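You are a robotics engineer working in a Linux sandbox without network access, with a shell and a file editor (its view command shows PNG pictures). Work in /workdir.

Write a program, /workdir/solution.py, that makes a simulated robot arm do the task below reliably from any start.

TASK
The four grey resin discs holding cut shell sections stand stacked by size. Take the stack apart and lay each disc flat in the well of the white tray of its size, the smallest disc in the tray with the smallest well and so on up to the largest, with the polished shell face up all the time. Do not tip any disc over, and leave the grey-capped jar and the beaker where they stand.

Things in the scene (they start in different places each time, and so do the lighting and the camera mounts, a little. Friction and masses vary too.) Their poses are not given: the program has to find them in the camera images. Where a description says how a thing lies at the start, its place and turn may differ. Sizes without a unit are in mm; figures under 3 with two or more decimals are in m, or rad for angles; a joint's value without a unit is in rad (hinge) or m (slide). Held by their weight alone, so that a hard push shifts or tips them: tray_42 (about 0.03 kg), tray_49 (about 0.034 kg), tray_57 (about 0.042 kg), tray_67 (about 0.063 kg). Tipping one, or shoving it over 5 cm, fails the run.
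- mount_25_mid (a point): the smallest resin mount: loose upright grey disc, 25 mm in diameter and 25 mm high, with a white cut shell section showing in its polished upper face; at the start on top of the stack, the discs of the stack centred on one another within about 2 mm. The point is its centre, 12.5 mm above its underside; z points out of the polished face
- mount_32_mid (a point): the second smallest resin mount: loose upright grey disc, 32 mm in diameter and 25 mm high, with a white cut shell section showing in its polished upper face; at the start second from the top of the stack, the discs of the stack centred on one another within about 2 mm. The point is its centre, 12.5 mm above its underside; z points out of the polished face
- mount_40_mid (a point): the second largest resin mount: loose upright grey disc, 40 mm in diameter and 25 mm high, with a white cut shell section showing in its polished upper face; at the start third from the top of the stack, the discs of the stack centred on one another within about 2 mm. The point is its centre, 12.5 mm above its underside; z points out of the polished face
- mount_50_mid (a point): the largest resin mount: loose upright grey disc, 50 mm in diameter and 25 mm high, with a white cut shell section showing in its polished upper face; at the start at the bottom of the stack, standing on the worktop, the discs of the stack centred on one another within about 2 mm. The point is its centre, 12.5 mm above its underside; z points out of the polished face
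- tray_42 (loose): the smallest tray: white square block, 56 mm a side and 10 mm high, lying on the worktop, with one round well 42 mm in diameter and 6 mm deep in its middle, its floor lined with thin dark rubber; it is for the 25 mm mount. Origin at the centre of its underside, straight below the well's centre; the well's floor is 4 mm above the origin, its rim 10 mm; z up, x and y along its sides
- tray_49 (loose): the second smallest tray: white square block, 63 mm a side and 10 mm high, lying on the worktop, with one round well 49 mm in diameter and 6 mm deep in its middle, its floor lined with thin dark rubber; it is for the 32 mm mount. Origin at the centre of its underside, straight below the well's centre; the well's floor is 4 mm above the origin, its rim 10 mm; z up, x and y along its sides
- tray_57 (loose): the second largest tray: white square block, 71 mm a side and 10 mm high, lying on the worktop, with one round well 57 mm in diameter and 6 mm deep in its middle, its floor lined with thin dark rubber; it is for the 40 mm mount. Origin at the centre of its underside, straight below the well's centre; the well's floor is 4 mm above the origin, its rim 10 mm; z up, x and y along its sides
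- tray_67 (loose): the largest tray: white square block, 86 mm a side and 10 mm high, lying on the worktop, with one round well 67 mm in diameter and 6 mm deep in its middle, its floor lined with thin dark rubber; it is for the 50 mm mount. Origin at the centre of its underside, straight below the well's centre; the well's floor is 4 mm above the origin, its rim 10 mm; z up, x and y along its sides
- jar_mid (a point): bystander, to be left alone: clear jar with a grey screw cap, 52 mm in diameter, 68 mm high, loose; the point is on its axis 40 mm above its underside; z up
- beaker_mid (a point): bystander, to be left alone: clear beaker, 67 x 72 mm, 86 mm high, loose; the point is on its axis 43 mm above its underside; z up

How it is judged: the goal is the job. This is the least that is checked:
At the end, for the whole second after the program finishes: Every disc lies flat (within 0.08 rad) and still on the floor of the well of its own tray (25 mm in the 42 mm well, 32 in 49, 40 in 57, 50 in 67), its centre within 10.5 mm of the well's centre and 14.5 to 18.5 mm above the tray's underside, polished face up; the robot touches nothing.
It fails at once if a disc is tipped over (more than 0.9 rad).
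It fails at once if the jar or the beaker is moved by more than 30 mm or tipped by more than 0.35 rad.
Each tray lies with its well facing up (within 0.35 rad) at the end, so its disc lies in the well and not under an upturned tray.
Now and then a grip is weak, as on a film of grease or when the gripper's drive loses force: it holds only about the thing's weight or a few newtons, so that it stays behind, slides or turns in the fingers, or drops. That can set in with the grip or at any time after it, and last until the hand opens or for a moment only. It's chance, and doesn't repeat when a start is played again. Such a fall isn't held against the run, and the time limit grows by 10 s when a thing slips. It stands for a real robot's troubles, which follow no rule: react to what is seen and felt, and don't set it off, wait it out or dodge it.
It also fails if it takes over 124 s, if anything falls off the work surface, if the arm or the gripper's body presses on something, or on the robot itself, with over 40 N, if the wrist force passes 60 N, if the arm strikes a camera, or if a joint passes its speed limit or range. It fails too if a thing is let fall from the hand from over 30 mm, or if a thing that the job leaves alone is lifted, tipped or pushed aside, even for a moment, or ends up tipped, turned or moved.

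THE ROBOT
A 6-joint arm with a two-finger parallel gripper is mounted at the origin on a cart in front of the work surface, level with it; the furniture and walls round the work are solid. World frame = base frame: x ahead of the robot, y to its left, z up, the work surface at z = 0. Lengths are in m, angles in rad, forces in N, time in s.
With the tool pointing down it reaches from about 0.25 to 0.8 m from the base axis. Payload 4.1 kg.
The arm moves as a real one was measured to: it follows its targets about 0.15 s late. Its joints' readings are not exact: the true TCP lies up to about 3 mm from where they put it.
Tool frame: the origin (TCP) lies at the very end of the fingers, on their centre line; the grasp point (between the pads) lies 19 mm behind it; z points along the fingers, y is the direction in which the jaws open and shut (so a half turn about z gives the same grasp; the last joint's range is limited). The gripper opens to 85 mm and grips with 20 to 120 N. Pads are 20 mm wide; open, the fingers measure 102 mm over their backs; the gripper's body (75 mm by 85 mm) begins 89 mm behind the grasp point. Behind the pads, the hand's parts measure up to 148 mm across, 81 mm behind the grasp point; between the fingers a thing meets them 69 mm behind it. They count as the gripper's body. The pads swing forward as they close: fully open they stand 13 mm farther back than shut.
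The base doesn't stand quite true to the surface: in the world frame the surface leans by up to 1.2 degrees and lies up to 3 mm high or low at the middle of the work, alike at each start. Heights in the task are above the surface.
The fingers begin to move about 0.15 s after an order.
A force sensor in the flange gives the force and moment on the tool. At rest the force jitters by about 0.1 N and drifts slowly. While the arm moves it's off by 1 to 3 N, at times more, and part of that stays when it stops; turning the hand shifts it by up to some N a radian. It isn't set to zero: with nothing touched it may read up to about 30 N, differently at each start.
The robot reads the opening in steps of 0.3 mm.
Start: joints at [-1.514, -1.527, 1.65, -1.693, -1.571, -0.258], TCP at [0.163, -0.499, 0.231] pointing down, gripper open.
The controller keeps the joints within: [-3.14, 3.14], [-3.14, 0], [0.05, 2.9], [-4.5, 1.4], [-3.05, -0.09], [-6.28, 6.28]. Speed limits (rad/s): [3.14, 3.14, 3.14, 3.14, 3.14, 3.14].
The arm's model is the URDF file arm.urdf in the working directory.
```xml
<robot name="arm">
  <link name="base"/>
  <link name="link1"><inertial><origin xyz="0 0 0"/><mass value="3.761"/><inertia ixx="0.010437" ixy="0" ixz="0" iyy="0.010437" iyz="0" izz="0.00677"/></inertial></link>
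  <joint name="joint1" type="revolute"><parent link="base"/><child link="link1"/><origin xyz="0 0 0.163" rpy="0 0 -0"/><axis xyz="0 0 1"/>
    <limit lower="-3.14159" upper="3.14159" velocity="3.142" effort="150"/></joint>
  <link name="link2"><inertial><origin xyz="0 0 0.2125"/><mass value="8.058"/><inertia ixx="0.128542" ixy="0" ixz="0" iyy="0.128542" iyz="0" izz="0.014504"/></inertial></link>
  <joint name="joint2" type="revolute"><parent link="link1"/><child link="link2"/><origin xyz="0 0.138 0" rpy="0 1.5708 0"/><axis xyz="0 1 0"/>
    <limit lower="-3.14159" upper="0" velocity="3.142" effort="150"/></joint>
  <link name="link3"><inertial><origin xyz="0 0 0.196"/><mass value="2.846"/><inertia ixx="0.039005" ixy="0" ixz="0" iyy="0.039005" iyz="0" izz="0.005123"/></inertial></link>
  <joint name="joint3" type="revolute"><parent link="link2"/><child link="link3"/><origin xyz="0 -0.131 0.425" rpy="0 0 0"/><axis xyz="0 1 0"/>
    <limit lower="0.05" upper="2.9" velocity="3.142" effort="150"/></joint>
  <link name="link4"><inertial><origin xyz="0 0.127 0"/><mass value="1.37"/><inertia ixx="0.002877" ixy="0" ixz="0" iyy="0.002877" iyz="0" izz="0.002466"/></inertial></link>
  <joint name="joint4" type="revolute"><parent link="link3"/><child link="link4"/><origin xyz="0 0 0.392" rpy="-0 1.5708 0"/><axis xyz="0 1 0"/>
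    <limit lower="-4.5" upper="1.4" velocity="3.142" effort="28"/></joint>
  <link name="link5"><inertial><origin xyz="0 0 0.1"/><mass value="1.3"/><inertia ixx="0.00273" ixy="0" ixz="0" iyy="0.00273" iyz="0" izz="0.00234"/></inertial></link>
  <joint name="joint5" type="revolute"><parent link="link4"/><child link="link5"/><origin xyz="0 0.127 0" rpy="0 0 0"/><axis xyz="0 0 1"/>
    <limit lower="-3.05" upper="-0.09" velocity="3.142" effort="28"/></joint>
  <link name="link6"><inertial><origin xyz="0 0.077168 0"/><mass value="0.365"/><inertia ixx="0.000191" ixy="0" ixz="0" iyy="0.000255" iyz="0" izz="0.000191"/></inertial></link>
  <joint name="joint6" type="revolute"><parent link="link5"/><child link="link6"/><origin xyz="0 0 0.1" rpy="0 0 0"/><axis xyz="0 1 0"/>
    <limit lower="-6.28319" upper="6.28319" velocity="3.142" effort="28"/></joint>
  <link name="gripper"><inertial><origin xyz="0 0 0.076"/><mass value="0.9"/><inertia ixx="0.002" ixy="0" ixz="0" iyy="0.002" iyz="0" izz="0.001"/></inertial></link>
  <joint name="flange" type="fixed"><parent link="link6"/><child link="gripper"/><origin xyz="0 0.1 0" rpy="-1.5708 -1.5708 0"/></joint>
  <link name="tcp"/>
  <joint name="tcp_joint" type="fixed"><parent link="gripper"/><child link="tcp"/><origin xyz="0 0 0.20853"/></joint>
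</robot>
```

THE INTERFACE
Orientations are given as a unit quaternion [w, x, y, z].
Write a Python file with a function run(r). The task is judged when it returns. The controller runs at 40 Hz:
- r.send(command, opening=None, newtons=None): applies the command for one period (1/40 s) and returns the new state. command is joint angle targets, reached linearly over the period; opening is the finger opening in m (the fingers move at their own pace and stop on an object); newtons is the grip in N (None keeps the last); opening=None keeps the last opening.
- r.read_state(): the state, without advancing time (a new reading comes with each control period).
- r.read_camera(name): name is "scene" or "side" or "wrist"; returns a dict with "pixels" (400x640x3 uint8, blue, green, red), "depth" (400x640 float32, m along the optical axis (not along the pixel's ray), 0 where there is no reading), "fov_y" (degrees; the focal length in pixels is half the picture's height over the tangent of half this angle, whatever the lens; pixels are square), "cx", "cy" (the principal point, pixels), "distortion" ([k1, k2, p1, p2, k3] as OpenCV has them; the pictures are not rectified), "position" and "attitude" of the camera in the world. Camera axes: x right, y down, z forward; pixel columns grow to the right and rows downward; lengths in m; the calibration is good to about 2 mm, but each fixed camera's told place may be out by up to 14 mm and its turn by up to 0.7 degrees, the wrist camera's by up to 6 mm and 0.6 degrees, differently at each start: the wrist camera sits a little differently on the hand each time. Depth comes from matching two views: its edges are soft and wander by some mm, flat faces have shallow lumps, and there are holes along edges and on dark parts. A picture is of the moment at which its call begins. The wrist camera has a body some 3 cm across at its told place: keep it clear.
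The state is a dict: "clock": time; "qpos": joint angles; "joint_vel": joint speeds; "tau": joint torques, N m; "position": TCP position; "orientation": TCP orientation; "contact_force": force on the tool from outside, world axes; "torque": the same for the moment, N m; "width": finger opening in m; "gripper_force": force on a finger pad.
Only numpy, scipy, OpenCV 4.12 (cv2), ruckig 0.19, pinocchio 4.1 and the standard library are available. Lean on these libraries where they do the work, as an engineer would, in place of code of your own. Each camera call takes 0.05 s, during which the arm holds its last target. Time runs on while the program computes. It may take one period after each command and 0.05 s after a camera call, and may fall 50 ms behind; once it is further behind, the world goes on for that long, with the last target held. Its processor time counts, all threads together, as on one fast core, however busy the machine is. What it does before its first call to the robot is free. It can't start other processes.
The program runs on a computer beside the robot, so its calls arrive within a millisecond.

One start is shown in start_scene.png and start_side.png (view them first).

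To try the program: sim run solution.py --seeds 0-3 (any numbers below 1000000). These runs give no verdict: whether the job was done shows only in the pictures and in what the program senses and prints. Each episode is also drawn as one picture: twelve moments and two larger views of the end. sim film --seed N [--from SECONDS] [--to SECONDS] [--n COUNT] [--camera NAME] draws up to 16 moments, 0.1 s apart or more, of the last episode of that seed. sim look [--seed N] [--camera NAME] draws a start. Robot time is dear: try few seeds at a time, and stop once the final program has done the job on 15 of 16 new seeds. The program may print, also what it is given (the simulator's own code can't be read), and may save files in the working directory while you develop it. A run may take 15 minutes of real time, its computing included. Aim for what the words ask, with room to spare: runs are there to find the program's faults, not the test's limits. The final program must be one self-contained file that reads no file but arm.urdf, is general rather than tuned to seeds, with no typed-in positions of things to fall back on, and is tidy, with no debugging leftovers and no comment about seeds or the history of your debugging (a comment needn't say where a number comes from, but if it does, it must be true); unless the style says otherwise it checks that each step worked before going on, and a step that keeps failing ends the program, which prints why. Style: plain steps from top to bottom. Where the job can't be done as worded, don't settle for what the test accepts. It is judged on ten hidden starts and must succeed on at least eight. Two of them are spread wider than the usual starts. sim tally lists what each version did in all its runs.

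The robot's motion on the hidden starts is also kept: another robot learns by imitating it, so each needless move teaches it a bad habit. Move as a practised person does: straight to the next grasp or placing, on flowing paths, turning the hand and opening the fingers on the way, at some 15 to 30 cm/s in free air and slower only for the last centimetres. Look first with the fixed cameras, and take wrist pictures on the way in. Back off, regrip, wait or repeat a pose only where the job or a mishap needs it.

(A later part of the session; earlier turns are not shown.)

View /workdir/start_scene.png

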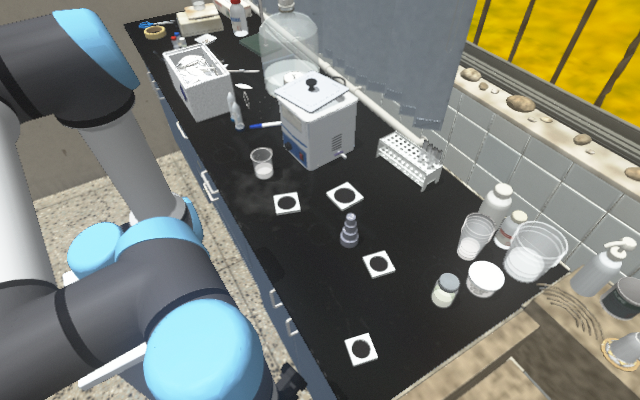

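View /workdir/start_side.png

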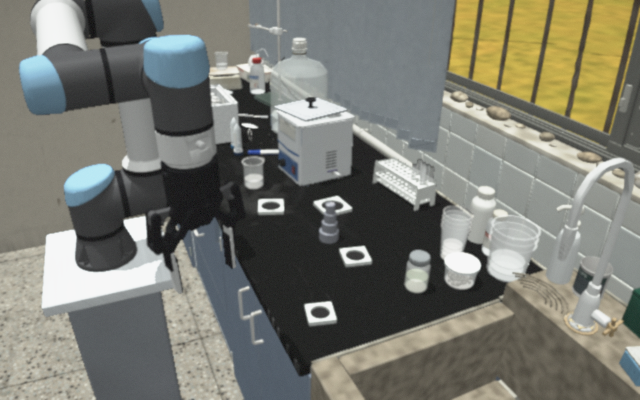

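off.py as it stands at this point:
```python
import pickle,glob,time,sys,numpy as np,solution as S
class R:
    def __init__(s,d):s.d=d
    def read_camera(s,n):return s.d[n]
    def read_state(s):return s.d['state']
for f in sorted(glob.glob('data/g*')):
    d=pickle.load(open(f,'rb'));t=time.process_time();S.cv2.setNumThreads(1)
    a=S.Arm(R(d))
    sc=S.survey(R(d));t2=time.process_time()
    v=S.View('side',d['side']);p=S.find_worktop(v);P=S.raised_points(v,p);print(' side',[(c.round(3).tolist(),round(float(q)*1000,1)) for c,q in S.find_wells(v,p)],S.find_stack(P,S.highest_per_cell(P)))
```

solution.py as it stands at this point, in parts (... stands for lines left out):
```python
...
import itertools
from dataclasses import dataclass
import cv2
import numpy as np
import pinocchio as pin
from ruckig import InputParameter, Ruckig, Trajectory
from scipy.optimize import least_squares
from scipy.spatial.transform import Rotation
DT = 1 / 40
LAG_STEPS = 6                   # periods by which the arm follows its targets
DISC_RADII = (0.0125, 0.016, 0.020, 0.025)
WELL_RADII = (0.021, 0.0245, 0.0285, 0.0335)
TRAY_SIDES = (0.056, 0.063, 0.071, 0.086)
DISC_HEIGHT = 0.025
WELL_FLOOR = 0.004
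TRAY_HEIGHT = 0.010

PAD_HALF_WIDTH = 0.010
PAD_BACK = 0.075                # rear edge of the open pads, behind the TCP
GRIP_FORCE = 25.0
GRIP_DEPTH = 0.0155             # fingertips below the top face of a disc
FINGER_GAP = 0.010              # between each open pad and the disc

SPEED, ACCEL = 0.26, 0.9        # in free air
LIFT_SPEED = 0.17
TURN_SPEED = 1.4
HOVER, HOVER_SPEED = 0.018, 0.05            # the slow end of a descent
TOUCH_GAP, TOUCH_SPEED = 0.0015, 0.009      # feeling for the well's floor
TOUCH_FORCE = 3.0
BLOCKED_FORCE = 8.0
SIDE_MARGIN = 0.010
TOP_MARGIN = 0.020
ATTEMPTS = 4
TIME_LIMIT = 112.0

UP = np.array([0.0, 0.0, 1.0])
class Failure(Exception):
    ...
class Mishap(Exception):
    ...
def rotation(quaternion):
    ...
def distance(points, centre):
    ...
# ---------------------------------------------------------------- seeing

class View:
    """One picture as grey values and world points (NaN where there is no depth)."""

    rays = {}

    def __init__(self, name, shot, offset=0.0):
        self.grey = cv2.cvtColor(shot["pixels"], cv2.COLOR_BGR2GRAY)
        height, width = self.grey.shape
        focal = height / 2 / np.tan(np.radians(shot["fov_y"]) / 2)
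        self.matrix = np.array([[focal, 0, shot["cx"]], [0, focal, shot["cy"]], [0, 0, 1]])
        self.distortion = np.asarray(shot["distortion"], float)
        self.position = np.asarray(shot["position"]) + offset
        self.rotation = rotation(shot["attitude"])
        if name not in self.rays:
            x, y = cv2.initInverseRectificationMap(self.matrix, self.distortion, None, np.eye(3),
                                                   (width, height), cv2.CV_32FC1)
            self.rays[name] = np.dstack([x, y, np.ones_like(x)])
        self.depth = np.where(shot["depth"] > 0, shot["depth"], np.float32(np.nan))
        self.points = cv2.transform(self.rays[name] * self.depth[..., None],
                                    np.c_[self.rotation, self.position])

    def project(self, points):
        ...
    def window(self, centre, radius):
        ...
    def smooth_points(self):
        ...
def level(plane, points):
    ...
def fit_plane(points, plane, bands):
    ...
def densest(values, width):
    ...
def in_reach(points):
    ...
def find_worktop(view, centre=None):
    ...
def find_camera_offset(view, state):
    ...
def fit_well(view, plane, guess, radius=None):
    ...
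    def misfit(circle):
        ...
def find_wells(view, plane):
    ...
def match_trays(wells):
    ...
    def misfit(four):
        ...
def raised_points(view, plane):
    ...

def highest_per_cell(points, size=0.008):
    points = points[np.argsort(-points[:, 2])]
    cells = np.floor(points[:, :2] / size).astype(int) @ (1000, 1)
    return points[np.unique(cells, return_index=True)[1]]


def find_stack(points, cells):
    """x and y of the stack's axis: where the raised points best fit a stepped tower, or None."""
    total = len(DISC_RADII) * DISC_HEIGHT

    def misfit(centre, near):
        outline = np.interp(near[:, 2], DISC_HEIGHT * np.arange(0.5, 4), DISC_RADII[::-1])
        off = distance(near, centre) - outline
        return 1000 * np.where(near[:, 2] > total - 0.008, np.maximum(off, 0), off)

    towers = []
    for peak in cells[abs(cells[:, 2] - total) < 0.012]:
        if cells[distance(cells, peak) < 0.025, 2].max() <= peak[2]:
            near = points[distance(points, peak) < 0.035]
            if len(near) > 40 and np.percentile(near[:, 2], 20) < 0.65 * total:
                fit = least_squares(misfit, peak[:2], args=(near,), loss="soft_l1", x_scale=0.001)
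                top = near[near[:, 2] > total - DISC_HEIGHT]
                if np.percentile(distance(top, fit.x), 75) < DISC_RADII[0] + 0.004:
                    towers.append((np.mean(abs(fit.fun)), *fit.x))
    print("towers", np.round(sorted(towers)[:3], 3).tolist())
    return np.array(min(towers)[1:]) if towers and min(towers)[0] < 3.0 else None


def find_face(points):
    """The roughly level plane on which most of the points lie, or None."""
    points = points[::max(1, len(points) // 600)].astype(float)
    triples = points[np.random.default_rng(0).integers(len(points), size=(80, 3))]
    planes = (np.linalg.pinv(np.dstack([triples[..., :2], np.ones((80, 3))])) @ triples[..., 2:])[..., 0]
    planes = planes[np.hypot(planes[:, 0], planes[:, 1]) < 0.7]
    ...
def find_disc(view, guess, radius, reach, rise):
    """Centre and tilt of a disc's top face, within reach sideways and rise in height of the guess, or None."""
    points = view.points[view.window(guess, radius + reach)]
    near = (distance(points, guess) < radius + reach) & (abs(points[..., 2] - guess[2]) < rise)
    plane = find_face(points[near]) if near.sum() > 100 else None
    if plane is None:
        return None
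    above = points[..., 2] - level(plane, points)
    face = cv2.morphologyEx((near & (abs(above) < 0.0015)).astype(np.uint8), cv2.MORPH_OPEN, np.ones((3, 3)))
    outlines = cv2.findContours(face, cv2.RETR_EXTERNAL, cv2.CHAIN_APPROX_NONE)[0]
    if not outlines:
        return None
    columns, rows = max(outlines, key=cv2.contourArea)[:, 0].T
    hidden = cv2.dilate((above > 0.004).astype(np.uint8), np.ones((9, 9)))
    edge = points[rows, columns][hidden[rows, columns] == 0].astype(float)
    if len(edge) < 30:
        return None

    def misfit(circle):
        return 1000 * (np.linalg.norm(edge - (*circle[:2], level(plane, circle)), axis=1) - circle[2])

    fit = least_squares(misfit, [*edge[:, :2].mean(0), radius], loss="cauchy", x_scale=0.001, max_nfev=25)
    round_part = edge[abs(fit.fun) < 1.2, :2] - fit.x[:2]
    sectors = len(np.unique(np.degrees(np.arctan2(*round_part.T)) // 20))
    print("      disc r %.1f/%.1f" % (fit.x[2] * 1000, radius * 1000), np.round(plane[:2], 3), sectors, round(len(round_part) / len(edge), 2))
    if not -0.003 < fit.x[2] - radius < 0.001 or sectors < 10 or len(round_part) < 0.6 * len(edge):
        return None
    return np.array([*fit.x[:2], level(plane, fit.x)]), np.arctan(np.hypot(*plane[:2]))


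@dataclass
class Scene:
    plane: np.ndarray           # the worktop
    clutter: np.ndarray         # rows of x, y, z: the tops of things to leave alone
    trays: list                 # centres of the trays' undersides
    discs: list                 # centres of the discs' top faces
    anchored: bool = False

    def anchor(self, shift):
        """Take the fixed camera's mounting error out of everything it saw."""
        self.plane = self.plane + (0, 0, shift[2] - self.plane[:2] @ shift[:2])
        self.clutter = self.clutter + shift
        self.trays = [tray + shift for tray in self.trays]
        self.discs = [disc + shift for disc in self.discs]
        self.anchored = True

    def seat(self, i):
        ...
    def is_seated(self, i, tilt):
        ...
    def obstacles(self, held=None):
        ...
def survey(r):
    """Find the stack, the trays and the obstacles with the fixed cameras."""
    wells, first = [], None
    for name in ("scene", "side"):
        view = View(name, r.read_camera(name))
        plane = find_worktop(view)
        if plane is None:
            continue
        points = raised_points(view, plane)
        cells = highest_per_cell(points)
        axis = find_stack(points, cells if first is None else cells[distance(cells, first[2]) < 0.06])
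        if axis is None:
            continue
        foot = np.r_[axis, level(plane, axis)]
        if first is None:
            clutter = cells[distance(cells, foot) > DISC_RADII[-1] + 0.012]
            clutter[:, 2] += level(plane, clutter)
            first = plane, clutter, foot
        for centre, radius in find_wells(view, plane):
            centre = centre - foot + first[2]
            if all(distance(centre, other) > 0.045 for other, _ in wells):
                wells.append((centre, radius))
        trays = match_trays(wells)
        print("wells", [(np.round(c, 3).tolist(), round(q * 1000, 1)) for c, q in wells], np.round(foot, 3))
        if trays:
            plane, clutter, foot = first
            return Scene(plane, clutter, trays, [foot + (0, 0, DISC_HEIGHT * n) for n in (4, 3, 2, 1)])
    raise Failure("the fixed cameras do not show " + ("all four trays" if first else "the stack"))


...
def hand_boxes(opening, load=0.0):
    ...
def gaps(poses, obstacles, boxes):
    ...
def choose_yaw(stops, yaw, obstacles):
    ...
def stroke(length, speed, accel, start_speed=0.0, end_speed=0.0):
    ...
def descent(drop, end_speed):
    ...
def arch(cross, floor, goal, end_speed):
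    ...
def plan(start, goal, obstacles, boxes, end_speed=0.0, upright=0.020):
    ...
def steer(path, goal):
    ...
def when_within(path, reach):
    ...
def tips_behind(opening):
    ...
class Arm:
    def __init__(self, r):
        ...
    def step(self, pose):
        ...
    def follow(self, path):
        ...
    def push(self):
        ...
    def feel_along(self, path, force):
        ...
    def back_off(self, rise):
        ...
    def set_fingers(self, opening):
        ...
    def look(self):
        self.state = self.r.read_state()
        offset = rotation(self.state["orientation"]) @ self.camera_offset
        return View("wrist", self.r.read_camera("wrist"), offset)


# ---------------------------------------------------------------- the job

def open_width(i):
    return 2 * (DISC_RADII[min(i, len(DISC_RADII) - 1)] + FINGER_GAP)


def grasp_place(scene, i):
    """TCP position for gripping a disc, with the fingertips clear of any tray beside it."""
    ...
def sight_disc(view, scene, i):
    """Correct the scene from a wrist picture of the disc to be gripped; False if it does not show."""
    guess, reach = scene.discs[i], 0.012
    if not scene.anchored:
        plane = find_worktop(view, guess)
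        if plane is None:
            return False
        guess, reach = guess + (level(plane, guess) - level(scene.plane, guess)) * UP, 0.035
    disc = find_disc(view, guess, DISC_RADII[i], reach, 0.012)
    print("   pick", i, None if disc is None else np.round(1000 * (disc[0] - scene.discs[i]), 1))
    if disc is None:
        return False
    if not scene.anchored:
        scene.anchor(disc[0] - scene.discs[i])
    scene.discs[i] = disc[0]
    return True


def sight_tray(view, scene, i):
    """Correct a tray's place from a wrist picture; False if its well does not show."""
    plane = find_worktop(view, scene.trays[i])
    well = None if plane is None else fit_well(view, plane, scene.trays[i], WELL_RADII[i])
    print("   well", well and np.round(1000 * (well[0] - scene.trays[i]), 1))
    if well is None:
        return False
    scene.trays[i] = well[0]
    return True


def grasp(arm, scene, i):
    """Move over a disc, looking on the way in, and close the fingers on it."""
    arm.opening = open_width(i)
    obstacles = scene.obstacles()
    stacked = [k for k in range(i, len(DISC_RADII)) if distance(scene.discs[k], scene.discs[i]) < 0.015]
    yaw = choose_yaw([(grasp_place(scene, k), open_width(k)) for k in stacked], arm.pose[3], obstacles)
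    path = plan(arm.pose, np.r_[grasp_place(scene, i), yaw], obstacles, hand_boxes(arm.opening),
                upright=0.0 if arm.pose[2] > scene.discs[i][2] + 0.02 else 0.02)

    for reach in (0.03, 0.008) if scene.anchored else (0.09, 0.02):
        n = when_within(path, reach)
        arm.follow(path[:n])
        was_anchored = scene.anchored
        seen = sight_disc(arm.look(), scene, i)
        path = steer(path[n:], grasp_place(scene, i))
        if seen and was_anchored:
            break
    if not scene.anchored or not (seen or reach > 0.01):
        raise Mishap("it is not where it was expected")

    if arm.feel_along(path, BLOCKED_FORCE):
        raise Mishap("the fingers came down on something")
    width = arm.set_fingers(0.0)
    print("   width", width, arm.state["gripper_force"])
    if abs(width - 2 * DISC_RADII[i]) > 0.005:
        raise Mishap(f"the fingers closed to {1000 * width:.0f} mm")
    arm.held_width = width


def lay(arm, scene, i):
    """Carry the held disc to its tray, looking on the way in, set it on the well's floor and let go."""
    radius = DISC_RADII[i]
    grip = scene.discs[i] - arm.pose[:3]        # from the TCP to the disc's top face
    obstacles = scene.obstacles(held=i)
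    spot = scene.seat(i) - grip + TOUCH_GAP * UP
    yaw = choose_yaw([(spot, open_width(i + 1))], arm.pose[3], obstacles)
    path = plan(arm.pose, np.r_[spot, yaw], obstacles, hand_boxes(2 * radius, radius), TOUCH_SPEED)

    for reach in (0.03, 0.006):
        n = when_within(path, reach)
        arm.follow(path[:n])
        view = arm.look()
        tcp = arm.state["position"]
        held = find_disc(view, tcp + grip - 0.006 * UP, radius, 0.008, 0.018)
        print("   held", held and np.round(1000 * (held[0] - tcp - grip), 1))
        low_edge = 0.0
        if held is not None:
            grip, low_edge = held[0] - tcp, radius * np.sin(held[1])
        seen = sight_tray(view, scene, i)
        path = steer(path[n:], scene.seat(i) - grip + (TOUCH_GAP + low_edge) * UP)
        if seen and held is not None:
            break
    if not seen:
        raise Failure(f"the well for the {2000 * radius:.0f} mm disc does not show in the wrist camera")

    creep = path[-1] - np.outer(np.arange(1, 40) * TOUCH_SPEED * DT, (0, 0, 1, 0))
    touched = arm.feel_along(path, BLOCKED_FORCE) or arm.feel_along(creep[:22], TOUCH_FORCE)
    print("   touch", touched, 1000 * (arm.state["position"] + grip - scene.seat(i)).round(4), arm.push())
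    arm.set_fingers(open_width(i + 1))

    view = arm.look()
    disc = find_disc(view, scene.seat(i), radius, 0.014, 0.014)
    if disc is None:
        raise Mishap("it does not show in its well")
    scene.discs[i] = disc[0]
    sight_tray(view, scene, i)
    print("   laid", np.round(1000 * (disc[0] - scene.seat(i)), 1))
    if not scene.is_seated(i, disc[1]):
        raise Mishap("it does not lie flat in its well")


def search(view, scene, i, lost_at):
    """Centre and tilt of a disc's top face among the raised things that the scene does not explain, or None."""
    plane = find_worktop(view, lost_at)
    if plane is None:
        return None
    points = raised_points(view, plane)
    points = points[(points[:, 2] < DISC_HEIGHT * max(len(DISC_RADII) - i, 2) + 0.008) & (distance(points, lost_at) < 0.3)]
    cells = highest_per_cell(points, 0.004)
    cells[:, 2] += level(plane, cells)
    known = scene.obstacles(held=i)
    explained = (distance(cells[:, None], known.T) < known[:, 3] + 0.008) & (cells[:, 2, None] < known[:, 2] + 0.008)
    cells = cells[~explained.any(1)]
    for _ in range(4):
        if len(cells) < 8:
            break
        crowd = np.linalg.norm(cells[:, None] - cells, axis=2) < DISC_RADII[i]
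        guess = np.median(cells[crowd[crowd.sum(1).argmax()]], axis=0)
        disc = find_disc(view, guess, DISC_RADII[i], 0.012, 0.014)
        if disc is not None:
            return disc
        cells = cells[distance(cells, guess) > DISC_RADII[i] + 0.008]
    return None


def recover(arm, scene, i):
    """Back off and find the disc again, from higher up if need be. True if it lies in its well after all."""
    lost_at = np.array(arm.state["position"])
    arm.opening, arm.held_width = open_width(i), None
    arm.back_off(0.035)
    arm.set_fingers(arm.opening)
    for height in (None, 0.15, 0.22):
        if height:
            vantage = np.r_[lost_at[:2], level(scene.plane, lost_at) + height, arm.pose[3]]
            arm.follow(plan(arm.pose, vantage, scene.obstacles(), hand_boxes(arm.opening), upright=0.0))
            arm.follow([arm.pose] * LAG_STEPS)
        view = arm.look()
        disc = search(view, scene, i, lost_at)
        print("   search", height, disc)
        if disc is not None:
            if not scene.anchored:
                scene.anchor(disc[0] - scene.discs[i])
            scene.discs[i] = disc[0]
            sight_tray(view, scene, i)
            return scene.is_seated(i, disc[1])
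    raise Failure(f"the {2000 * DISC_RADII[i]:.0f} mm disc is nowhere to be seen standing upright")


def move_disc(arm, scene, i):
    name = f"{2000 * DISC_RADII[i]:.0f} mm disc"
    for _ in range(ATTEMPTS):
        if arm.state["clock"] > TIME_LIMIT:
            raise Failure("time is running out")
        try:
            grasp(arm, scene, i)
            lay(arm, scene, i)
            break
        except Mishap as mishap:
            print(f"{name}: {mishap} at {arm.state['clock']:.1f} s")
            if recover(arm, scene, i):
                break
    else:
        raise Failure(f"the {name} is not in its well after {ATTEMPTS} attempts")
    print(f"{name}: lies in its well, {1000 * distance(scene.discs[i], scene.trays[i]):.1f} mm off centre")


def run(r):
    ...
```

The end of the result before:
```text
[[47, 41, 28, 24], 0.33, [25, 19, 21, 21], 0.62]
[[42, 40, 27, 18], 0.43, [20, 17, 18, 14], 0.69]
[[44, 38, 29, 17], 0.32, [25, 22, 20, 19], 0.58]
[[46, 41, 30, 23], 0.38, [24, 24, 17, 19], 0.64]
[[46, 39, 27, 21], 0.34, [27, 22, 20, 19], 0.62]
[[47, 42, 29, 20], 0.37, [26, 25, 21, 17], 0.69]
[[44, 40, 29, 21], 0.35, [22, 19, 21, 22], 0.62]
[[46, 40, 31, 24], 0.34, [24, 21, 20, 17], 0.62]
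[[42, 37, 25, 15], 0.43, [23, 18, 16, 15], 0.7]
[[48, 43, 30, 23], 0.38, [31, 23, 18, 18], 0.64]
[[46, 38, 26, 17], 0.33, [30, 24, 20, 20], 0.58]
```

```bash
cd /workdir; python3 - <<'E'
s=open('solution.py').read()
def rep(a,b):
    global s
    assert s.count(a)==1,(a,s.count(a)); s=s.replace(a,b)
def between(a,b,new):
    global s
    i=s.index(a);j=s.index(b,i) if b else len(s)
    s=s[:i]+new+s[j:]
between("    towers = []","    print(\"towers\"",'''    towers = []
    for peak in cells[abs(cells[:, 2] - total) < 0.012]:
        if cells[distance(cells, peak) < 0.025, 2].max() > peak[2]:
            continue
        near = points[distance(points, peak) < 0.035]
        foot, top = near[near[:, 2] < total / 2], near[near[:, 2] > total - DISC_HEIGHT]
        if len(foot) < 15:
            continue
        fit = least_squares(misfit, peak[:2], args=(near,), loss="soft_l1", x_scale=0.001)
        narrow_top = np.percentile(distance(top, fit.x), 75) < DISC_RADII[0] + 0.004
        wide_foot = np.ptp(foot[:, :2] @ across) > 2 * DISC_RADII[2] - 0.005
        if narrow_top and wide_foot:
            towers.append((np.mean(abs(fit.fun)), *fit.x))
''')
rep("        narrow_top =","        across = np.cross(np.r_[fit.x - eye[:2], 0], UP)[:2] / distance(fit.x, eye)\n        narrow_top =")
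rep("def find_stack(points, cells):","def find_stack(points, cells, eye):")
rep("        axis = find_stack(points, cells if first is None else cells[distance(cells, first[2]) < 0.06])","        peaks = cells if first is None else cells[distance(cells, first[2]) < 0.06]\n        axis = find_stack(points, peaks, view.position)")
rep("sectors < 10","sectors < 8")
rep("0.0015, 0.009 ","0.002, 0.007  ")
rep("GRIP_FORCE = 25.0","FULL_OPENING = 0.085\nGRIP_FORCE = 25.0")
rep('''    anchored: bool = False

    def anchor(self, shift):
        """Take the fixed camera's mounting error out of everything it saw."""''','''    anchored: bool = False      # whether the wrist camera has taken out the fixed camera's error

    def move(self, shift):''')
rep("        self.anchored = True\n","""
    def note_disc(self, i, centre):
        \"\"\"Record where the wrist camera saw a disc. The first such sighting moves the whole scene with it.\"\"\"
        if not self.anchored:
            self.move(centre - self.discs[i])
            self.anchored = True
        self.discs[i] = centre
""")
rep("""            if not scene.anchored:
                scene.anchor(disc[0] - scene.discs[i])
            scene.discs[i] = disc[0]
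""","            scene.note_disc(i, disc[0])\n")
between("    guess, reach = scene.discs[i], 0.012","def sight_tray",'''    if not scene.anchored:
        plane = find_worktop(view, scene.discs[i])
        if plane is not None:
            scene.move((level(plane, scene.discs[i]) - level(scene.plane, scene.discs[i])) * UP)
    disc = find_disc(view, scene.discs[i], DISC_RADII[i], 0.012 if scene.anchored else 0.035, 0.012)
    print("   pick", i, None if disc is None else np.round(1000 * (disc[0] - scene.discs[i]), 1))
    if disc is not None:
        scene.note_disc(i, disc[0])
    return disc is not None


''')
between("def grasp(arm","    for reach in (0.03, 0.006)",'''def reach_for(arm, scene, i):
    """Bring the open fingers down around a disc, looking on the way in."""
    arm.opening = open_width(i) if scene.anchored else FULL_OPENING     # wide fingers hide less
    obstacles = scene.obstacles()
    stacked = [k for k in range(i, len(DISC_RADII)) if distance(scene.discs[k], scene.discs[i]) < 0.015]
    yaw = choose_yaw([(grasp_place(scene, k), open_width(k)) for k in stacked], arm.pose[3], obstacles)
    upright = 0.0 if arm.pose[2] > scene.discs[i][2] + TOP_MARGIN else TOP_MARGIN
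    path = plan(arm.pose, np.r_[grasp_place(scene, i), yaw], obstacles, hand_boxes(arm.opening), upright=upright)

    for reach in (0.012, 0.002) if scene.anchored else (0.07, 0.035, 0.012):
        n = when_within(path, reach)
        arm.follow(path[:n])
        seen = sight_disc(arm.look(), scene, i)
        path = steer(path[n:], grasp_place(scene, i))
        if seen:
            break
    else:
        raise Mishap("it is not where it was expected")

    arm.opening = open_width(i)
    if arm.feel_along(path, BLOCKED_FORCE):
        raise Mishap("the fingers came down on something")


def grip_and_lift(arm, i, lift):
    """Close on the disc and lift it off. If the pad force gives way, put it back and grip afresh."""
    start = arm.pose
    for _ in range(ATTEMPTS):
        width = arm.set_fingers(0.0)
        if abs(width - 2 * DISC_RADII[i]) > 0.005:
            raise Mishap(f"the fingers closed to {1000 * width:.0f} mm")
        arm.held_width = width
        for pose in lift:
            if arm.state["gripper_force"] < WEAK_FORCE:
                break
            arm.step(pose)
        else:
            return
        print(f"{name(i)}: the grip is weak at {arm.state['clock']:.1f} s")
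        arm.feel_along(np.linspace(arm.pose, start, 7)[1:], BLOCKED_FORCE)
        arm.set_fingers(open_width(i))
        arm.step(start)
    raise Mishap("the grip stays weak")


def carry(arm, scene, i):
    """Take the disc between the fingers to its tray, looking on the way in, and set it on the well's floor."""
    radius = DISC_RADII[i]
    grip = scene.discs[i] - arm.pose[:3]        # from the TCP to the disc's top face
    obstacles = scene.obstacles(held=i)
    spot = scene.seat(i) - grip + TOUCH_GAP * UP
    yaw = choose_yaw([(spot, open_width(i + 1))], arm.pose[3], obstacles)
    path = plan(arm.pose, np.r_[spot, yaw], obstacles, hand_boxes(2 * radius, radius), TOUCH_SPEED)

    n = np.argmax(path[:, 2] > arm.pose[2] + GRIP_DEPTH)
    grip_and_lift(arm, i, path[:n])
    path = path[n:]

''')
rep("for reach in (0.03, 0.006)","for reach in (0.018, 0.003)")
rep("TOUCH_FORCE = 3.0","TOUCH_FORCE = 3.0\nWEAK_FORCE = 8.0")
between("    creep = path","def search",'''    creep = path[-1] - np.outer(np.arange(0, 0.006, TOUCH_SPEED * DT)[1:], (0, 0, 1, 0))
    touched = arm.feel_along(path, BLOCKED_FORCE) or arm.feel_along(creep, TOUCH_FORCE)
    print("   touch", touched, 1000 * (arm.state["position"] + grip - scene.seat(i)).round(4), arm.push())


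def let_go(arm, scene, i):
    """Open the fingers, as wide as the next disc needs, and see that this one lies flat in its well."""
    arm.set_fingers(open_width(i + 1))
    view = arm.look()
    disc = find_disc(view, scene.seat(i), DISC_RADII[i], 0.014, 0.014)
    if disc is None:
        raise Mishap("it does not show in its well")
    scene.note_disc(i, disc[0])
    sight_tray(view, scene, i)
    print("   laid", np.round(1000 * (disc[0] - scene.seat(i)), 1))
    if not scene.is_seated(i, disc[1]):
        raise Mishap("it does not lie flat in its well")


''')
rep("def open_width(i):",'def name(i):\n    return f"{2000 * DISC_RADII[i]:.0f} mm disc"\n\n\ndef open_width(i):')
rep('    name = f"{2000 * DISC_RADII[i]:.0f} mm disc"\n','')
s=s.replace("{name}","{name(i)}").replace("{2000 * DISC_RADII[i]:.0f} mm disc is","{name(i)} is").replace("{2000 * radius:.0f} mm disc does","{name(i)} does")
rep("            grasp(arm, scene, i)\n            lay(arm, scene, i)\n","            reach_for(arm, scene, i)\n            carry(arm, scene, i)\n            let_go(arm, scene, i)\n")
rep("""    def __init__(self, name, shot, offset=0.0):""","""    def __init__(self, camera, shot, offset=0.0):""")
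s=s.replace("if name not in self.rays","if camera not in self.rays").replace("self.rays[name]","self.rays[camera]").replace('for name in ("scene", "side"):\n        view = View(name, r.read_camera(name))','for camera in ("scene", "side"):\n        view = View(camera, r.read_camera(camera))')
open('solution.py','w').write(s)
E
sed -i 's/S.highest_per_cell(P))/S.highest_per_cell(P),v.position)/' off.py; python3 off.py | grep towers;  cat solution.py rec.py > dev.py; time sim run dev.py --seeds 6-13 > o.txt; grep -v -e "disc r" -e "^       held \[" -e "^       laid" -e wells -e drawn -e printed o.txt
```

```text
towers [[1.012, 0.582, -0.278]]
towers [[1.75, 0.597, -0.276]]
towers [[1.502, 0.513, 0.143]]
towers [[2.359, 0.638, -0.338], [2.706, 0.512, 0.134]]
towers [[1.467, 0.575, -0.051]]
towers [[2.146, 0.582, -0.051], [2.92, 0.658, -0.373]]
towers [[0.934, 0.373, -0.25]]
towers [[1.642, 0.378, -0.252], [2.458, 0.61, -0.406]]
towers [[0.98, 0.537, -0.135]]
towers [[1.894, 0.528, -0.135], [2.52, 0.631, -0.413]]
towers [[1.314, 0.672, -0.137]]
towers [[2.17, 0.677, -0.137]]
seed 6: ran (28.65 s, 0.28 s of it while the program computed)
  peaks (forces smoothed over 0.04 s; joint_speed as a share of its limit): {'wrist_N': 10.24, 'joint_speed': 0.24}
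    rec 80814
    towers [[1.267, 0.673, -0.137]]
          yaw turn 0.00 room 0.076
       pick 0 [-3.4 -6.6  0.4]
          yaw turn 0.00 room 0.076
       well [-0.8 -1.6 -0.2]
       touch True [ 0.1 -0.   0.1] 5.384785619818904
       well [-0.2 -0.   0.2]
    25 mm disc: lies in its well, 0.7 mm off centre
          yaw turn 0.00 room 0.075
       pick 1 [-0.1 -1.1 -0.3]
          yaw turn 0.00 room inf
       well [-2.3  1.3  1.5]
       touch True [ 0.1 -0.1  0.1] 7.577438394519654
       well [-0.1 -0.3  0.3]
    32 mm disc: lies in its well, 0.4 mm off centre
          yaw turn 0.00 room 0.075
       pick 2 [-1.4 -0.5 -0.3]
          yaw turn 0.00 room 0.041
       well None
       well [0.1 0.2 0.9]
       touch True [ 0.1 -0.   0.1] 9.101482136115115
       well [-0.3 -0.3  0.2]
    40 mm disc: lies in its well, 0.5 mm off centre
          yaw turn 0.00 room 0.075
       pick 3 [-2.3 -0.2 -0.3]
          yaw turn 0.00 room inf
       well None
       well [-0.9  0.6  1.3]
       touch True [ 0.2 -0.1  0.1] 11.15397830077111
       well [-0.1 -0.2  0.1]
    50 mm disc: lies in its well, 0.2 mm off centre
seed 7: ran (33.91 s, 0.36 s of it while the program computed)
  peaks (forces smoothed over 0.04 s; joint_speed as a share of its limit): {'wrist_N': 9.92, 'joint_speed': 0.19}
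    rec 59688
    towers [[0.994, 0.48, -0.386]]
          yaw turn 0.00 room 0.042
       pick 0 [ 4.  -2.6 -0.4]
          yaw turn 0.00 room 0.066
       well [ 1.5 -0.3  0.5]
       touch True [ 0.1 -0.1 -0.3] 5.72426629815997
       well [ 0.8 -0.2  0. ]
    25 mm disc: lies in its well, 1.2 mm off centre
          yaw turn 0.00 room 0.042
       pick 1 [ 1.3 -0.9  0.3]
          yaw turn 0.00 room inf
       well [ 0.1 -1.9 -0.2]
       touch True [ 0.1 -0.  -0.2] 7.18730449871925
       well [ 0.9 -0.  -0.1]
    32 mm disc: lies in its well, 0.8 mm off centre
          yaw turn 0.00 room 0.042
       pick 2 [ 1.8 -0.4  0.3]
          yaw turn 0.00 room 0.023
    40 mm disc: the grip is weak at 15.4 s
       well None
       well [-0.8 -2.7 -1.5]
       touch True [ 0.2  0.  -0.3] 10.257098342170925
       well [ 0.2 -0.3  0. ]
    40 mm disc: lies in its well, 0.3 mm off centre
          yaw turn 0.00 room 0.042
       pick 3 [ 0.8 -1.5  0.3]
          yaw turn 0.00 room inf
    50 mm disc: it slipped out of the fingers at 25.5 s
       search None (array([ 0.48611318, -0.38882629,  0.02999026]), np.float64(0.017418455312008155))
       well None
          yaw turn 0.00 room 0.040
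       pick 3 [-0.1 -0.7 -0.1]
          yaw turn 0.00 room inf
       well [ 0.2 -0.8  0.2]
       touch True [ 0.1 -0.  -0.2] 5.916562841344903
       well [0.5 0.2 0. ]
    50 mm disc: lies in its well, 0.3 mm off centre
seed 8: ran (28.4 s, 0.4 s of it while the program computed)
  peaks (forces smoothed over 0.04 s; joint_speed as a share of its limit): {'wrist_N': 9.49, 'joint_speed': 0.21}
    rec 05544
    towers [[1.042, 0.515, -0.26]]
          yaw turn 0.00 room 0.035
       pick 0 None
       pick 0 [-17.8   4.8  -0.6]
          yaw turn 0.00 room 0.078
       well [1.7 0.4 0.4]
       touch True [ 0.2 -0.  -0.4] 6.474263557704891
       well [ 0.5 -0.1  0. ]
    25 mm disc: lies in its well, 0.4 mm off centre
          yaw turn 0.00 room 0.035
       pick 1 [1.7 0.5 0.3]
          yaw turn 0.00 room 0.054
       well [ 2.5  0.7 -1.1]
       touch True [ 0.1 -0.1 -0.2] 5.559537963301121
       well [0.1 0.3 0.1]
    32 mm disc: lies in its well, 0.1 mm off centre
          yaw turn 0.00 room 0.035
       pick 2 [ 1.3 -0.2  0.3]
          yaw turn 0.00 room 0.060
       well None
       well [ 2.1 -0.2  3.5]
       touch True [ 0.1  0.  -0.4] 10.209796808399668
       well [-0.  -0.1 -0.1]
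    40 mm disc: lies in its well, 0.3 mm off centre
          yaw turn 0.00 room 0.035
       pick 3 [2.6 0.4 0.2]
          yaw turn 0.00 room inf
       well None
       well [2.4 0.4 1.8]
       touch False [ 0.  -0.1 -2.5] 0.16943798021155132
       well [ 0.2 -0.  -0. ]
    50 mm disc: lies in its well, 0.4 mm off centre
seed 9: ran (29.41 s, 0.33 s of it while the program computed)
  peaks (forces smoothed over 0.04 s; joint_speed as a share of its limit): {'wrist_N': 8.64, 'joint_speed': 0.24}
    rec 31629
    towers [[1.37, 0.527, 0.041]]
          yaw turn -0.17 room 0.019
       pick 0 None
       pick 0 [ 4.3 -7.9  0.2]
          yaw turn 0.00 room inf
    25 mm disc: the grip is weak at 4.9 s
       well [ 1.  -1.1  1.5]
       touch True [ 0.1 -0.  -0.2] 5.613841036485493
       well [-0.3  1.   0. ]
    25 mm disc: lies in its well, 1.1 mm off centre
          yaw turn 0.00 room 0.019
       pick 1 [-0.4  0.3 -0. ]
          yaw turn 0.44 room 0.019
       well [1.3 0.1 3.4]
       touch True [ 0.1 -0.1 -0. ] 5.777802277297884
       well [0.  0.8 0. ]
    32 mm disc: lies in its well, 0.5 mm off centre
          yaw turn -0.44 room 0.019
       pick 2 [-0.9  0.2  0.1]
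          yaw turn 0.00 room 0.044
       well [ 0.8 -0.7  1.5]
       touch True [ 0.1 -0.  -0.3] 9.107932089190397
       well [ 0.3  0.6 -0.1]
    40 mm disc: lies in its well, 0.5 mm off centre
          yaw turn -0.09 room 0.022
       pick 3 [ 0.8  0.4 -0.1]
          yaw turn 0.00 room 0.026
       well None
       well [ 0.8 -1.1 -0.3]
       touch True [ 0.1  0.  -0.2] 8.637021713894084
       well [0.  0.2 0. ]
    50 mm disc: lies in its well, 0.1 mm off centre
seed 10: ran (29.07 s, 0.19 s of it while the program computed)
  peaks (forces smoothed over 0.04 s; joint_speed as a share of its limit): {'wrist_N': 9.57, 'joint_speed': 0.22}
    rec 15175
    towers [[1.039, 0.411, -0.239]]
          yaw turn 0.00 room inf
       pick 0 None
       pick 0 [-5.1 -7.9 -0.2]
          yaw turn 0.00 room inf
       well [-1.5 -0.6 -2.1]
       touch True [ 0.1 -0.  -0.5] 7.925506839945893
       well [ 0.5  0.4 -0. ]
    25 mm disc: lies in its well, 0.4 mm off centre
          yaw turn 0.00 room inf
       pick 1 [ 1.4 -0.2 -0.2]
          yaw turn 0.00 room 0.045
       well [-2.4 -2.  -2.6]
       touch True [ 0.1  0.  -0.4] 9.5261590525021
       well [ 0.2  0.4 -0.1]
    32 mm disc: lies in its well, 0.4 mm off centre
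          yaw turn 0.00 room inf
       pick 2 [ 1.  -1.1 -0.2]
          yaw turn 0.00 room inf
       well [-0.6  0.7 -1.6]
       touch True [ 0.  -0.  -0.3] 5.359761705011145
       well [ 0.4  0.4 -0.1]
    40 mm disc: lies in its well, 0.3 mm off centre
          yaw turn 0.00 room inf
       pick 3 [ 1.  -3.  -0.2]
          yaw turn 0.00 room 0.051
       well [-2.5 -0.1 -3.1]
       touch True [ 0.1 -0.  -0.3] 6.236892286009702
       well [ 0.4  0.5 -0. ]
    50 mm disc: lies in its well, 0.6 mm off centre
seed 11: ran (29.9 s, 0.07 s of it while the program computed)
  peaks (forces smoothed over 0.04 s; joint_speed as a share of its limit): {'wrist_N': 9.99, 'joint_speed': 0.25}
    rec 87606
    towers [[1.109, 0.678, -0.192]]
          yaw turn 0.00 room inf
       pick 0 [ 8.2  3.8 -0.2]
          yaw turn 0.00 room inf
       well [ 0.1  1.8 -0.4]
       touch True [ 0.1 -0.1 -0.3] 7.99026032976561
       well [ 1.6  0.  -0.1]
    25 mm disc: lies in its well, 1.5 mm off centre
          yaw turn 0.00 room inf
       pick 1 [-0.1 -1.3  0.8]
          yaw turn 0.00 room 0.057
    32 mm disc: the grip is weak at 11.1 s
       well [0.4 2.1 0. ]
       touch True [ 0.1 -0.1 -0.3] 10.066127298344556
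       well [ 1.4 -0.2 -0.1]
    32 mm disc: lies in its well, 1.5 mm off centre
          yaw turn 0.00 room inf
       pick 2 [ 0.2 -0.   0.6]
          yaw turn 0.00 room inf
       well [2.  2.1 1.2]
       touch True [ 0. -0.  0.] 4.525927322172533
       well [ 0.4 -2.   0.2]
    40 mm disc: lies in its well, 2.3 mm off centre
          yaw turn 0.00 room inf
       pick 3 [ 0.7 -0.1  1. ]
          yaw turn 0.00 room inf
       well None
       well [1.7 1.7 0.5]
       touch True [ 0.2 -0.1 -0.1] 10.868622887761198
       well [ 0.6 -0.2  0.1]
    50 mm disc: lies in its well, 0.6 mm off centre
seed 12: ran (28.95 s, 0.15 s of it while the program computed)
  peaks (forces smoothed over 0.04 s; joint_speed as a share of its limit): {'wrist_N': 9.5, 'joint_speed': 0.24}
    rec 26096
    towers [[1.369, 0.553, 0.081]]
          yaw turn -0.35 room 0.016
       pick 0 [-3.8  4.3 -0. ]
          yaw turn 0.00 room 0.048
       well [ 0.6 -0.7 -2.2]
       touch True [ 0.1 -0.   0. ] 5.398709573895034
       well [-0.2  0.2  0.1]
    25 mm disc: lies in its well, 0.6 mm off centre
          yaw turn 0.00 room 0.016
       pick 1 [ 0.6  0.5 -0.4]
          yaw turn 0.00 room 0.027
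       well [ 0.2 -0.8  0.8]
       touch True [ 0.1 -0.   0. ] 9.904740168444041
       well [-0.6 -0.2  0.2]
    32 mm disc: lies in its well, 0.9 mm off centre
          yaw turn 0.00 room 0.016
       pick 2 [ 0.4 -1.1 -0.3]
          yaw turn 0.00 room 0.074
       well [ 0.3 -0.4 -1.7]
       touch True [ 0.1 -0.  -0.1] 6.959097122357866
       well [0.  0.  0.1]
    40 mm disc: lies in its well, 0.2 mm off centre
          yaw turn 0.00 room 0.016
       pick 3 [ 2.3 -0.6 -0.2]
          yaw turn 0.00 room 0.043
       well [ 1.  -0.1 -1.3]
       touch True [ 0. -0.  0.] 7.456866926766554
       well [ 0.  -0.1  0.1]
    50 mm disc: lies in its well, 0.3 mm off centre
seed 13: ran (27.22 s, 0.19 s of it while the program computed)
  peaks (forces smoothed over 0.04 s; joint_speed as a share of its limit): {'wrist_N': 9.07, 'joint_speed': 0.16}
    rec 76063
    towers [[1.703, 0.578, -0.187]]
          yaw turn 0.00 room 0.032
       pick 0 [ 0.8 -0.6 -0.2]
          yaw turn 0.00 room 0.045
       well [-1.  -0.6 -0.1]
       touch True [ 0.1  0.  -0.2] 4.702971214361497
       well [0.3 0.5 0.1]
    25 mm disc: lies in its well, 0.6 mm off centre
          yaw turn 0.00 room 0.032
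       pick 1 [1.  1.1 0.6]
          yaw turn 0.00 room 0.051
       well [1.5 0.  0.8]
       touch True [ 0.1 -0.1 -0.5] 6.08066319719315
       well [ 0.4  0.5 -0.2]
    32 mm disc: lies in its well, 0.4 mm off centre
          yaw turn 0.00 room 0.032
       pick 2 [-0.1  0.   0.3]
          yaw turn 0.00 room inf
       well None
       well [-0.2 -0.7  1.7]
       touch True [ 0.1 -0.  -0.3] 9.584305087264687
       well [-0.  0.  0.]
    40 mm disc: lies in its well, 0.3 mm off centre
          yaw turn 0.00 room 0.032
       pick 3 [-0.5 -1.2  0.5]
          yaw turn 0.00 room inf
       well None
       well [-0.1  0.3  0.8]
       touch True [ 0.1 -0.  -0.3] 7.324423851793011
       well [-0.1 -0.  -0.1]
    50 mm disc: lies in its well, 0.2 mm off centre
8 run

real	2m34.677s
user	0m0.032s
sys	0m0.004s
```

```bash
cd /workdir; cat > ev.py <<'E'
import pickle,sys,numpy as np
for tag in sys.argv[1:]:
    log,shots=pickle.load(open(f'data/r{tag}.pkl','rb'))
    g=np.array([l[2]['gripper_force'] for l in log]);o=np.array([l[1] for l in log])
    for k in range(2,len(g)):
        if o[k]==0 and g[k]<15 and g[k-1]>=15:
            print(tag,'t %.2f'%log[k][2]['clock'])
            for j in range(k-2,min(k+40,len(g)),2): s=log[j][2];print('   %.2f'%s['clock'],(s['position']*1000).round(1),'w %.1f g %.2f'%(s['width']*1000,g[j]),o[j])
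E
python3 ev.py 80814 59688 05544 31629 15175 87606 26096 76063 04403 57871 92903; grep "held \[" o.txt | awk '{print}' | sort | uniq | head -50; python3 plot.py 59688 13 30
```

View /workdir/m.png

```text
59688 t 15.40
   15.35 [ 486.2 -388.9   37.6] w 37.9 g 25.55 0.0
   15.40 [ 486.1 -388.7   38. ] w 39.7 g 3.41 0.0
   15.45 [ 486.  -388.7   39.6] w 39.7 g 2.48 0.0
   15.50 [ 486.2 -388.9   41.2] w 40.0 g 0.93 0.0
   15.55 [ 486.3 -389.    41.4] w 40.0 g 0.93 0.0
   15.60 [ 486.3 -388.9   40.4] w 40.0 g 0.98 0.06
   15.65 [ 486.2 -388.8   39.1] w 40.0 g 1.20 0.06
   15.70 [ 486.1 -388.8   38.2] w 40.0 g 1.28 0.06
   15.75 [ 486.1 -388.8   37.7] w 45.9 g 0.00 0.06
   15.80 [ 486.1 -388.8   37.4] w 53.1 g 0.00 0.06
   15.85 [ 486.1 -388.8   37.3] w 59.3 g 0.00 0.06
   15.90 [ 486.1 -388.8   37.2] w 60.0 g 0.00 0.06
   15.95 [ 486.1 -388.8   37.2] w 60.0 g 0.00 0.06
   16.00 [ 486.1 -388.8   37.2] w 60.0 g 0.00 0.0
   16.05 [ 486.1 -388.8   37.2] w 60.0 g 0.00 0.0
   16.10 [ 486.2 -388.8   37.2] w 60.0 g 0.00 0.0
   16.15 [ 486.2 -388.8   37.2] w 54.2 g 0.00 0.0
   16.20 [ 486.1 -388.8   37.2] w 46.6 g 0.00 0.0
   16.25 [ 486.1 -388.8   37.2] w 39.3 g 8.41 0.0
   16.30 [ 486.3 -389.    37.5] w 37.9 g 25.83 0.0
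   16.35 [ 486.3 -389.    37.5] w 37.9 g 25.88 0.0
59688 t 25.40
   25.35 [ 485.  -389.7   14.4] w 48.0 g 26.61 0.0
   25.40 [ 485.  -389.6   18.3] w 49.7 g 4.47 0.0
   25.45 [ 485.2 -389.4   23.7] w 49.7 g 3.43 0.0
   25.50 [ 485.9 -388.5   30.1] w 44.5 g 0.00 0.0
   25.55 [ 487.2 -386.5   37.1] w 32.8 g 0.00 0.07
   25.60 [ 489.1 -383.2   45.5] w 20.7 g 0.00 0.07
   25.65 [ 491.4 -379.7   55.4] w 8.6 g 0.00 0.07
   25.70 [ 493.6 -376.7   65.1] w 14.5 g 0.00 0.07
   25.75 [ 495.2 -374.3   72.9] w 21.7 g 0.00 0.07
   25.80 [ 496.3 -372.5   78.5] w 29.3 g 0.00 0.07
   25.85 [ 496.9 -371.4   81.9] w 36.9 g 0.00 0.07
   25.90 [ 497.2 -370.7   83.8] w 44.5 g 0.00 0.07
   25.95 [ 497.3 -370.3   84.7] w 51.8 g 0.00 0.07
   26.00 [ 497.4 -370.    85.2] w 59.3 g 0.00 0.07
   26.05 [ 497.4 -369.9   85.5] w 66.9 g 0.00 0.07
   26.10 [ 497.4 -369.9   85.6] w 70.0 g 0.00 0.07
   26.15 [ 497.4 -369.9   85.7] w 70.0 g 0.00 0.07
   26.20 [ 497.4 -369.8   85.7] w 70.0 g 0.00 0.07
   26.35 [ 497.4 -369.8   85.7] w 70.0 g 0.00 0.07
   26.40 [ 497.4 -369.8   85.7] w 70.0 g 0.00 0.07
   26.45 [ 497.3 -369.9   85.9] w 70.0 g 0.00 0.07
31629 t 4.91
   4.86 [531.7  32.9  82. ] w 22.8 g 25.69 0.0
   4.91 [531.6  32.9  83. ] w 24.8 g 2.32 0.0
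   4.96 [531.6  32.9  85. ] w 24.8 g 1.16 0.0
   5.01 [531.8  32.9  86.8] w 24.8 g 0.21 0.0
   5.06 [532.   32.9  87. ] w 24.8 g 0.30 0.0
   5.11 [531.9  32.9  85.7] w 24.8 g 0.36 0.045
   5.16 [531.8  32.9  84. ] w 24.8 g 0.39 0.045
   5.21 [531.7  32.9  82.9] w 24.8 g 0.41 0.045
   5.26 [531.7  32.9  82.2] w 30.7 g 0.00 0.045
   5.31 [531.7  32.9  81.9] w 38.3 g 0.00 0.045
   5.36 [531.7  32.9  81.7] w 44.5 g 0.00 0.045
   5.41 [531.7  32.9  81.6] w 44.9 g 0.00 0.045
   5.46 [531.7  32.9  81.6] w 44.9 g 0.00 0.0
   5.51 [531.7  32.9  81.6] w 44.9 g 0.00 0.0
   5.56 [531.7  32.9  81.6] w 44.9 g 0.00 0.0
   5.61 [531.7  32.9  81.6] w 42.4 g 0.00 0.0
   5.66 [531.7  32.9  81.6] w 35.2 g 0.00 0.0
   5.71 [531.7  32.9  81.6] w 27.9 g 0.00 0.0
   5.76 [531.9  32.9  81.8] w 22.8 g 25.80 0.0
   5.81 [531.9  32.9  81.8] w 22.8 g 25.92 0.0
   5.86 [531.9  32.9  81.8] w 22.8 g 25.91 0.0
87606 t 11.10
   11.05 [ 686.6 -189.7   60.8] w 29.7 g 25.86 0.0
   11.10 [ 686.4 -189.6   61.2] w 31.7 g 3.01 0.0
   11.15 [ 686.4 -189.6   62.6] w 31.7 g 1.92 0.0
   11.20 [ 686.6 -189.7   64.2] w 31.7 g 0.63 0.0
   11.25 [ 686.7 -189.7   64.4] w 31.7 g 0.63 0.0
   11.30 [ 686.7 -189.7   63.5] w 31.7 g 0.78 0.052000000000000005
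   11.35 [ 686.6 -189.7   62.2] w 31.7 g 0.94 0.052000000000000005
   11.40 [ 686.5 -189.6   61.4] w 31.7 g 0.98 0.052000000000000005
   11.45 [ 686.5 -189.6   60.9] w 37.9 g 0.00 0.052000000000000005
   11.50 [ 686.5 -189.6   60.6] w 45.2 g 0.00 0.052000000000000005
   11.55 [ 686.5 -189.7   60.5] w 51.4 g 0.00 0.052000000000000005
   11.60 [ 686.5 -189.7   60.5] w 52.1 g 0.00 0.052000000000000005
   11.65 [ 686.5 -189.7   60.4] w 52.1 g 0.00 0.052000000000000005
   11.70 [ 686.5 -189.7   60.4] w 52.1 g 0.00 0.0
   11.75 [ 686.5 -189.7   60.4] w 52.1 g 0.00 0.0
   11.80 [ 686.5 -189.7   60.4] w 52.1 g 0.00 0.0
   11.85 [ 686.5 -189.7   60.4] w 45.9 g 0.00 0.0
   11.90 [ 686.5 -189.7   60.4] w 38.6 g 0.00 0.0
   11.95 [ 686.5 -189.7   60.4] w 31.0 g 7.83 0.0
   12.00 [ 686.7 -189.7   60.7] w 29.7 g 26.12 0.0
   12.05 [ 686.7 -189.7   60.7] w 29.7 g 26.06 0.0
       held [ 0.   0.  -0.6]
       held [ 0.  -0.1 -0.6]
       held [ 0.1  0.1 -0. ]
       held [ 0.1  0.3 -0.3]
       held [ 0.1  0.5 -0.4]
       held [ 0.1 -0.   0. ]
       held [ 0.1 -0.1  0. ]
       held [ 0.1 -0.2 -0.1]
       held [ 0.1 -0.3 -0.4]
       held [ 0.2  0.  -0.5]
       held [ 0.2  0.1 -0.1]
       held [ 0.2  0.2 -0.5]
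       held [ 0.2  0.7 -0.1]
       held [ 0.3 -0.2 -0.1]
       held [ 0.4 -0.3 -0. ]
       held [ 0.4 -0.5  0. ]
       held [ 0.5 -0.2 -0.4]
       held [-0.   0.2 -0.4]
       held [-0.   0.6 -0.2]
       held [-0.  -0.   0.1]
       held [-0.  -0.1 -0.1]
       held [-0.  -0.2 -0.3]
       held [-0.  -0.4 -0.6]
       held [-0.1  0.3  0. ]
       held [-0.1 -0.3 -0. ]
       held [-0.1 -0.3 -0.2]
       held [-0.2  0.9 -0.1]
       held [-0.2 -0.4 -0.4]
       held [-0.3  0.3 -0.3]
       held [-0.3  0.5 -0.1]
       held [-0.3  0.6 -0.6]
       held [-0.3 -0.  -0.1]
       held [-0.4  0.3  0.7]
       held [-0.4  0.3 -0.3]
       held [-0.4 -0.3 -0.2]
       held [-0.5 -0.  -0.5]
       held [-0.5 -0.1 -0.6]
       held [0.  0.1 0. ]
       held [0.3 0.  0. ]
       held [0.4 0.1 0. ]
```

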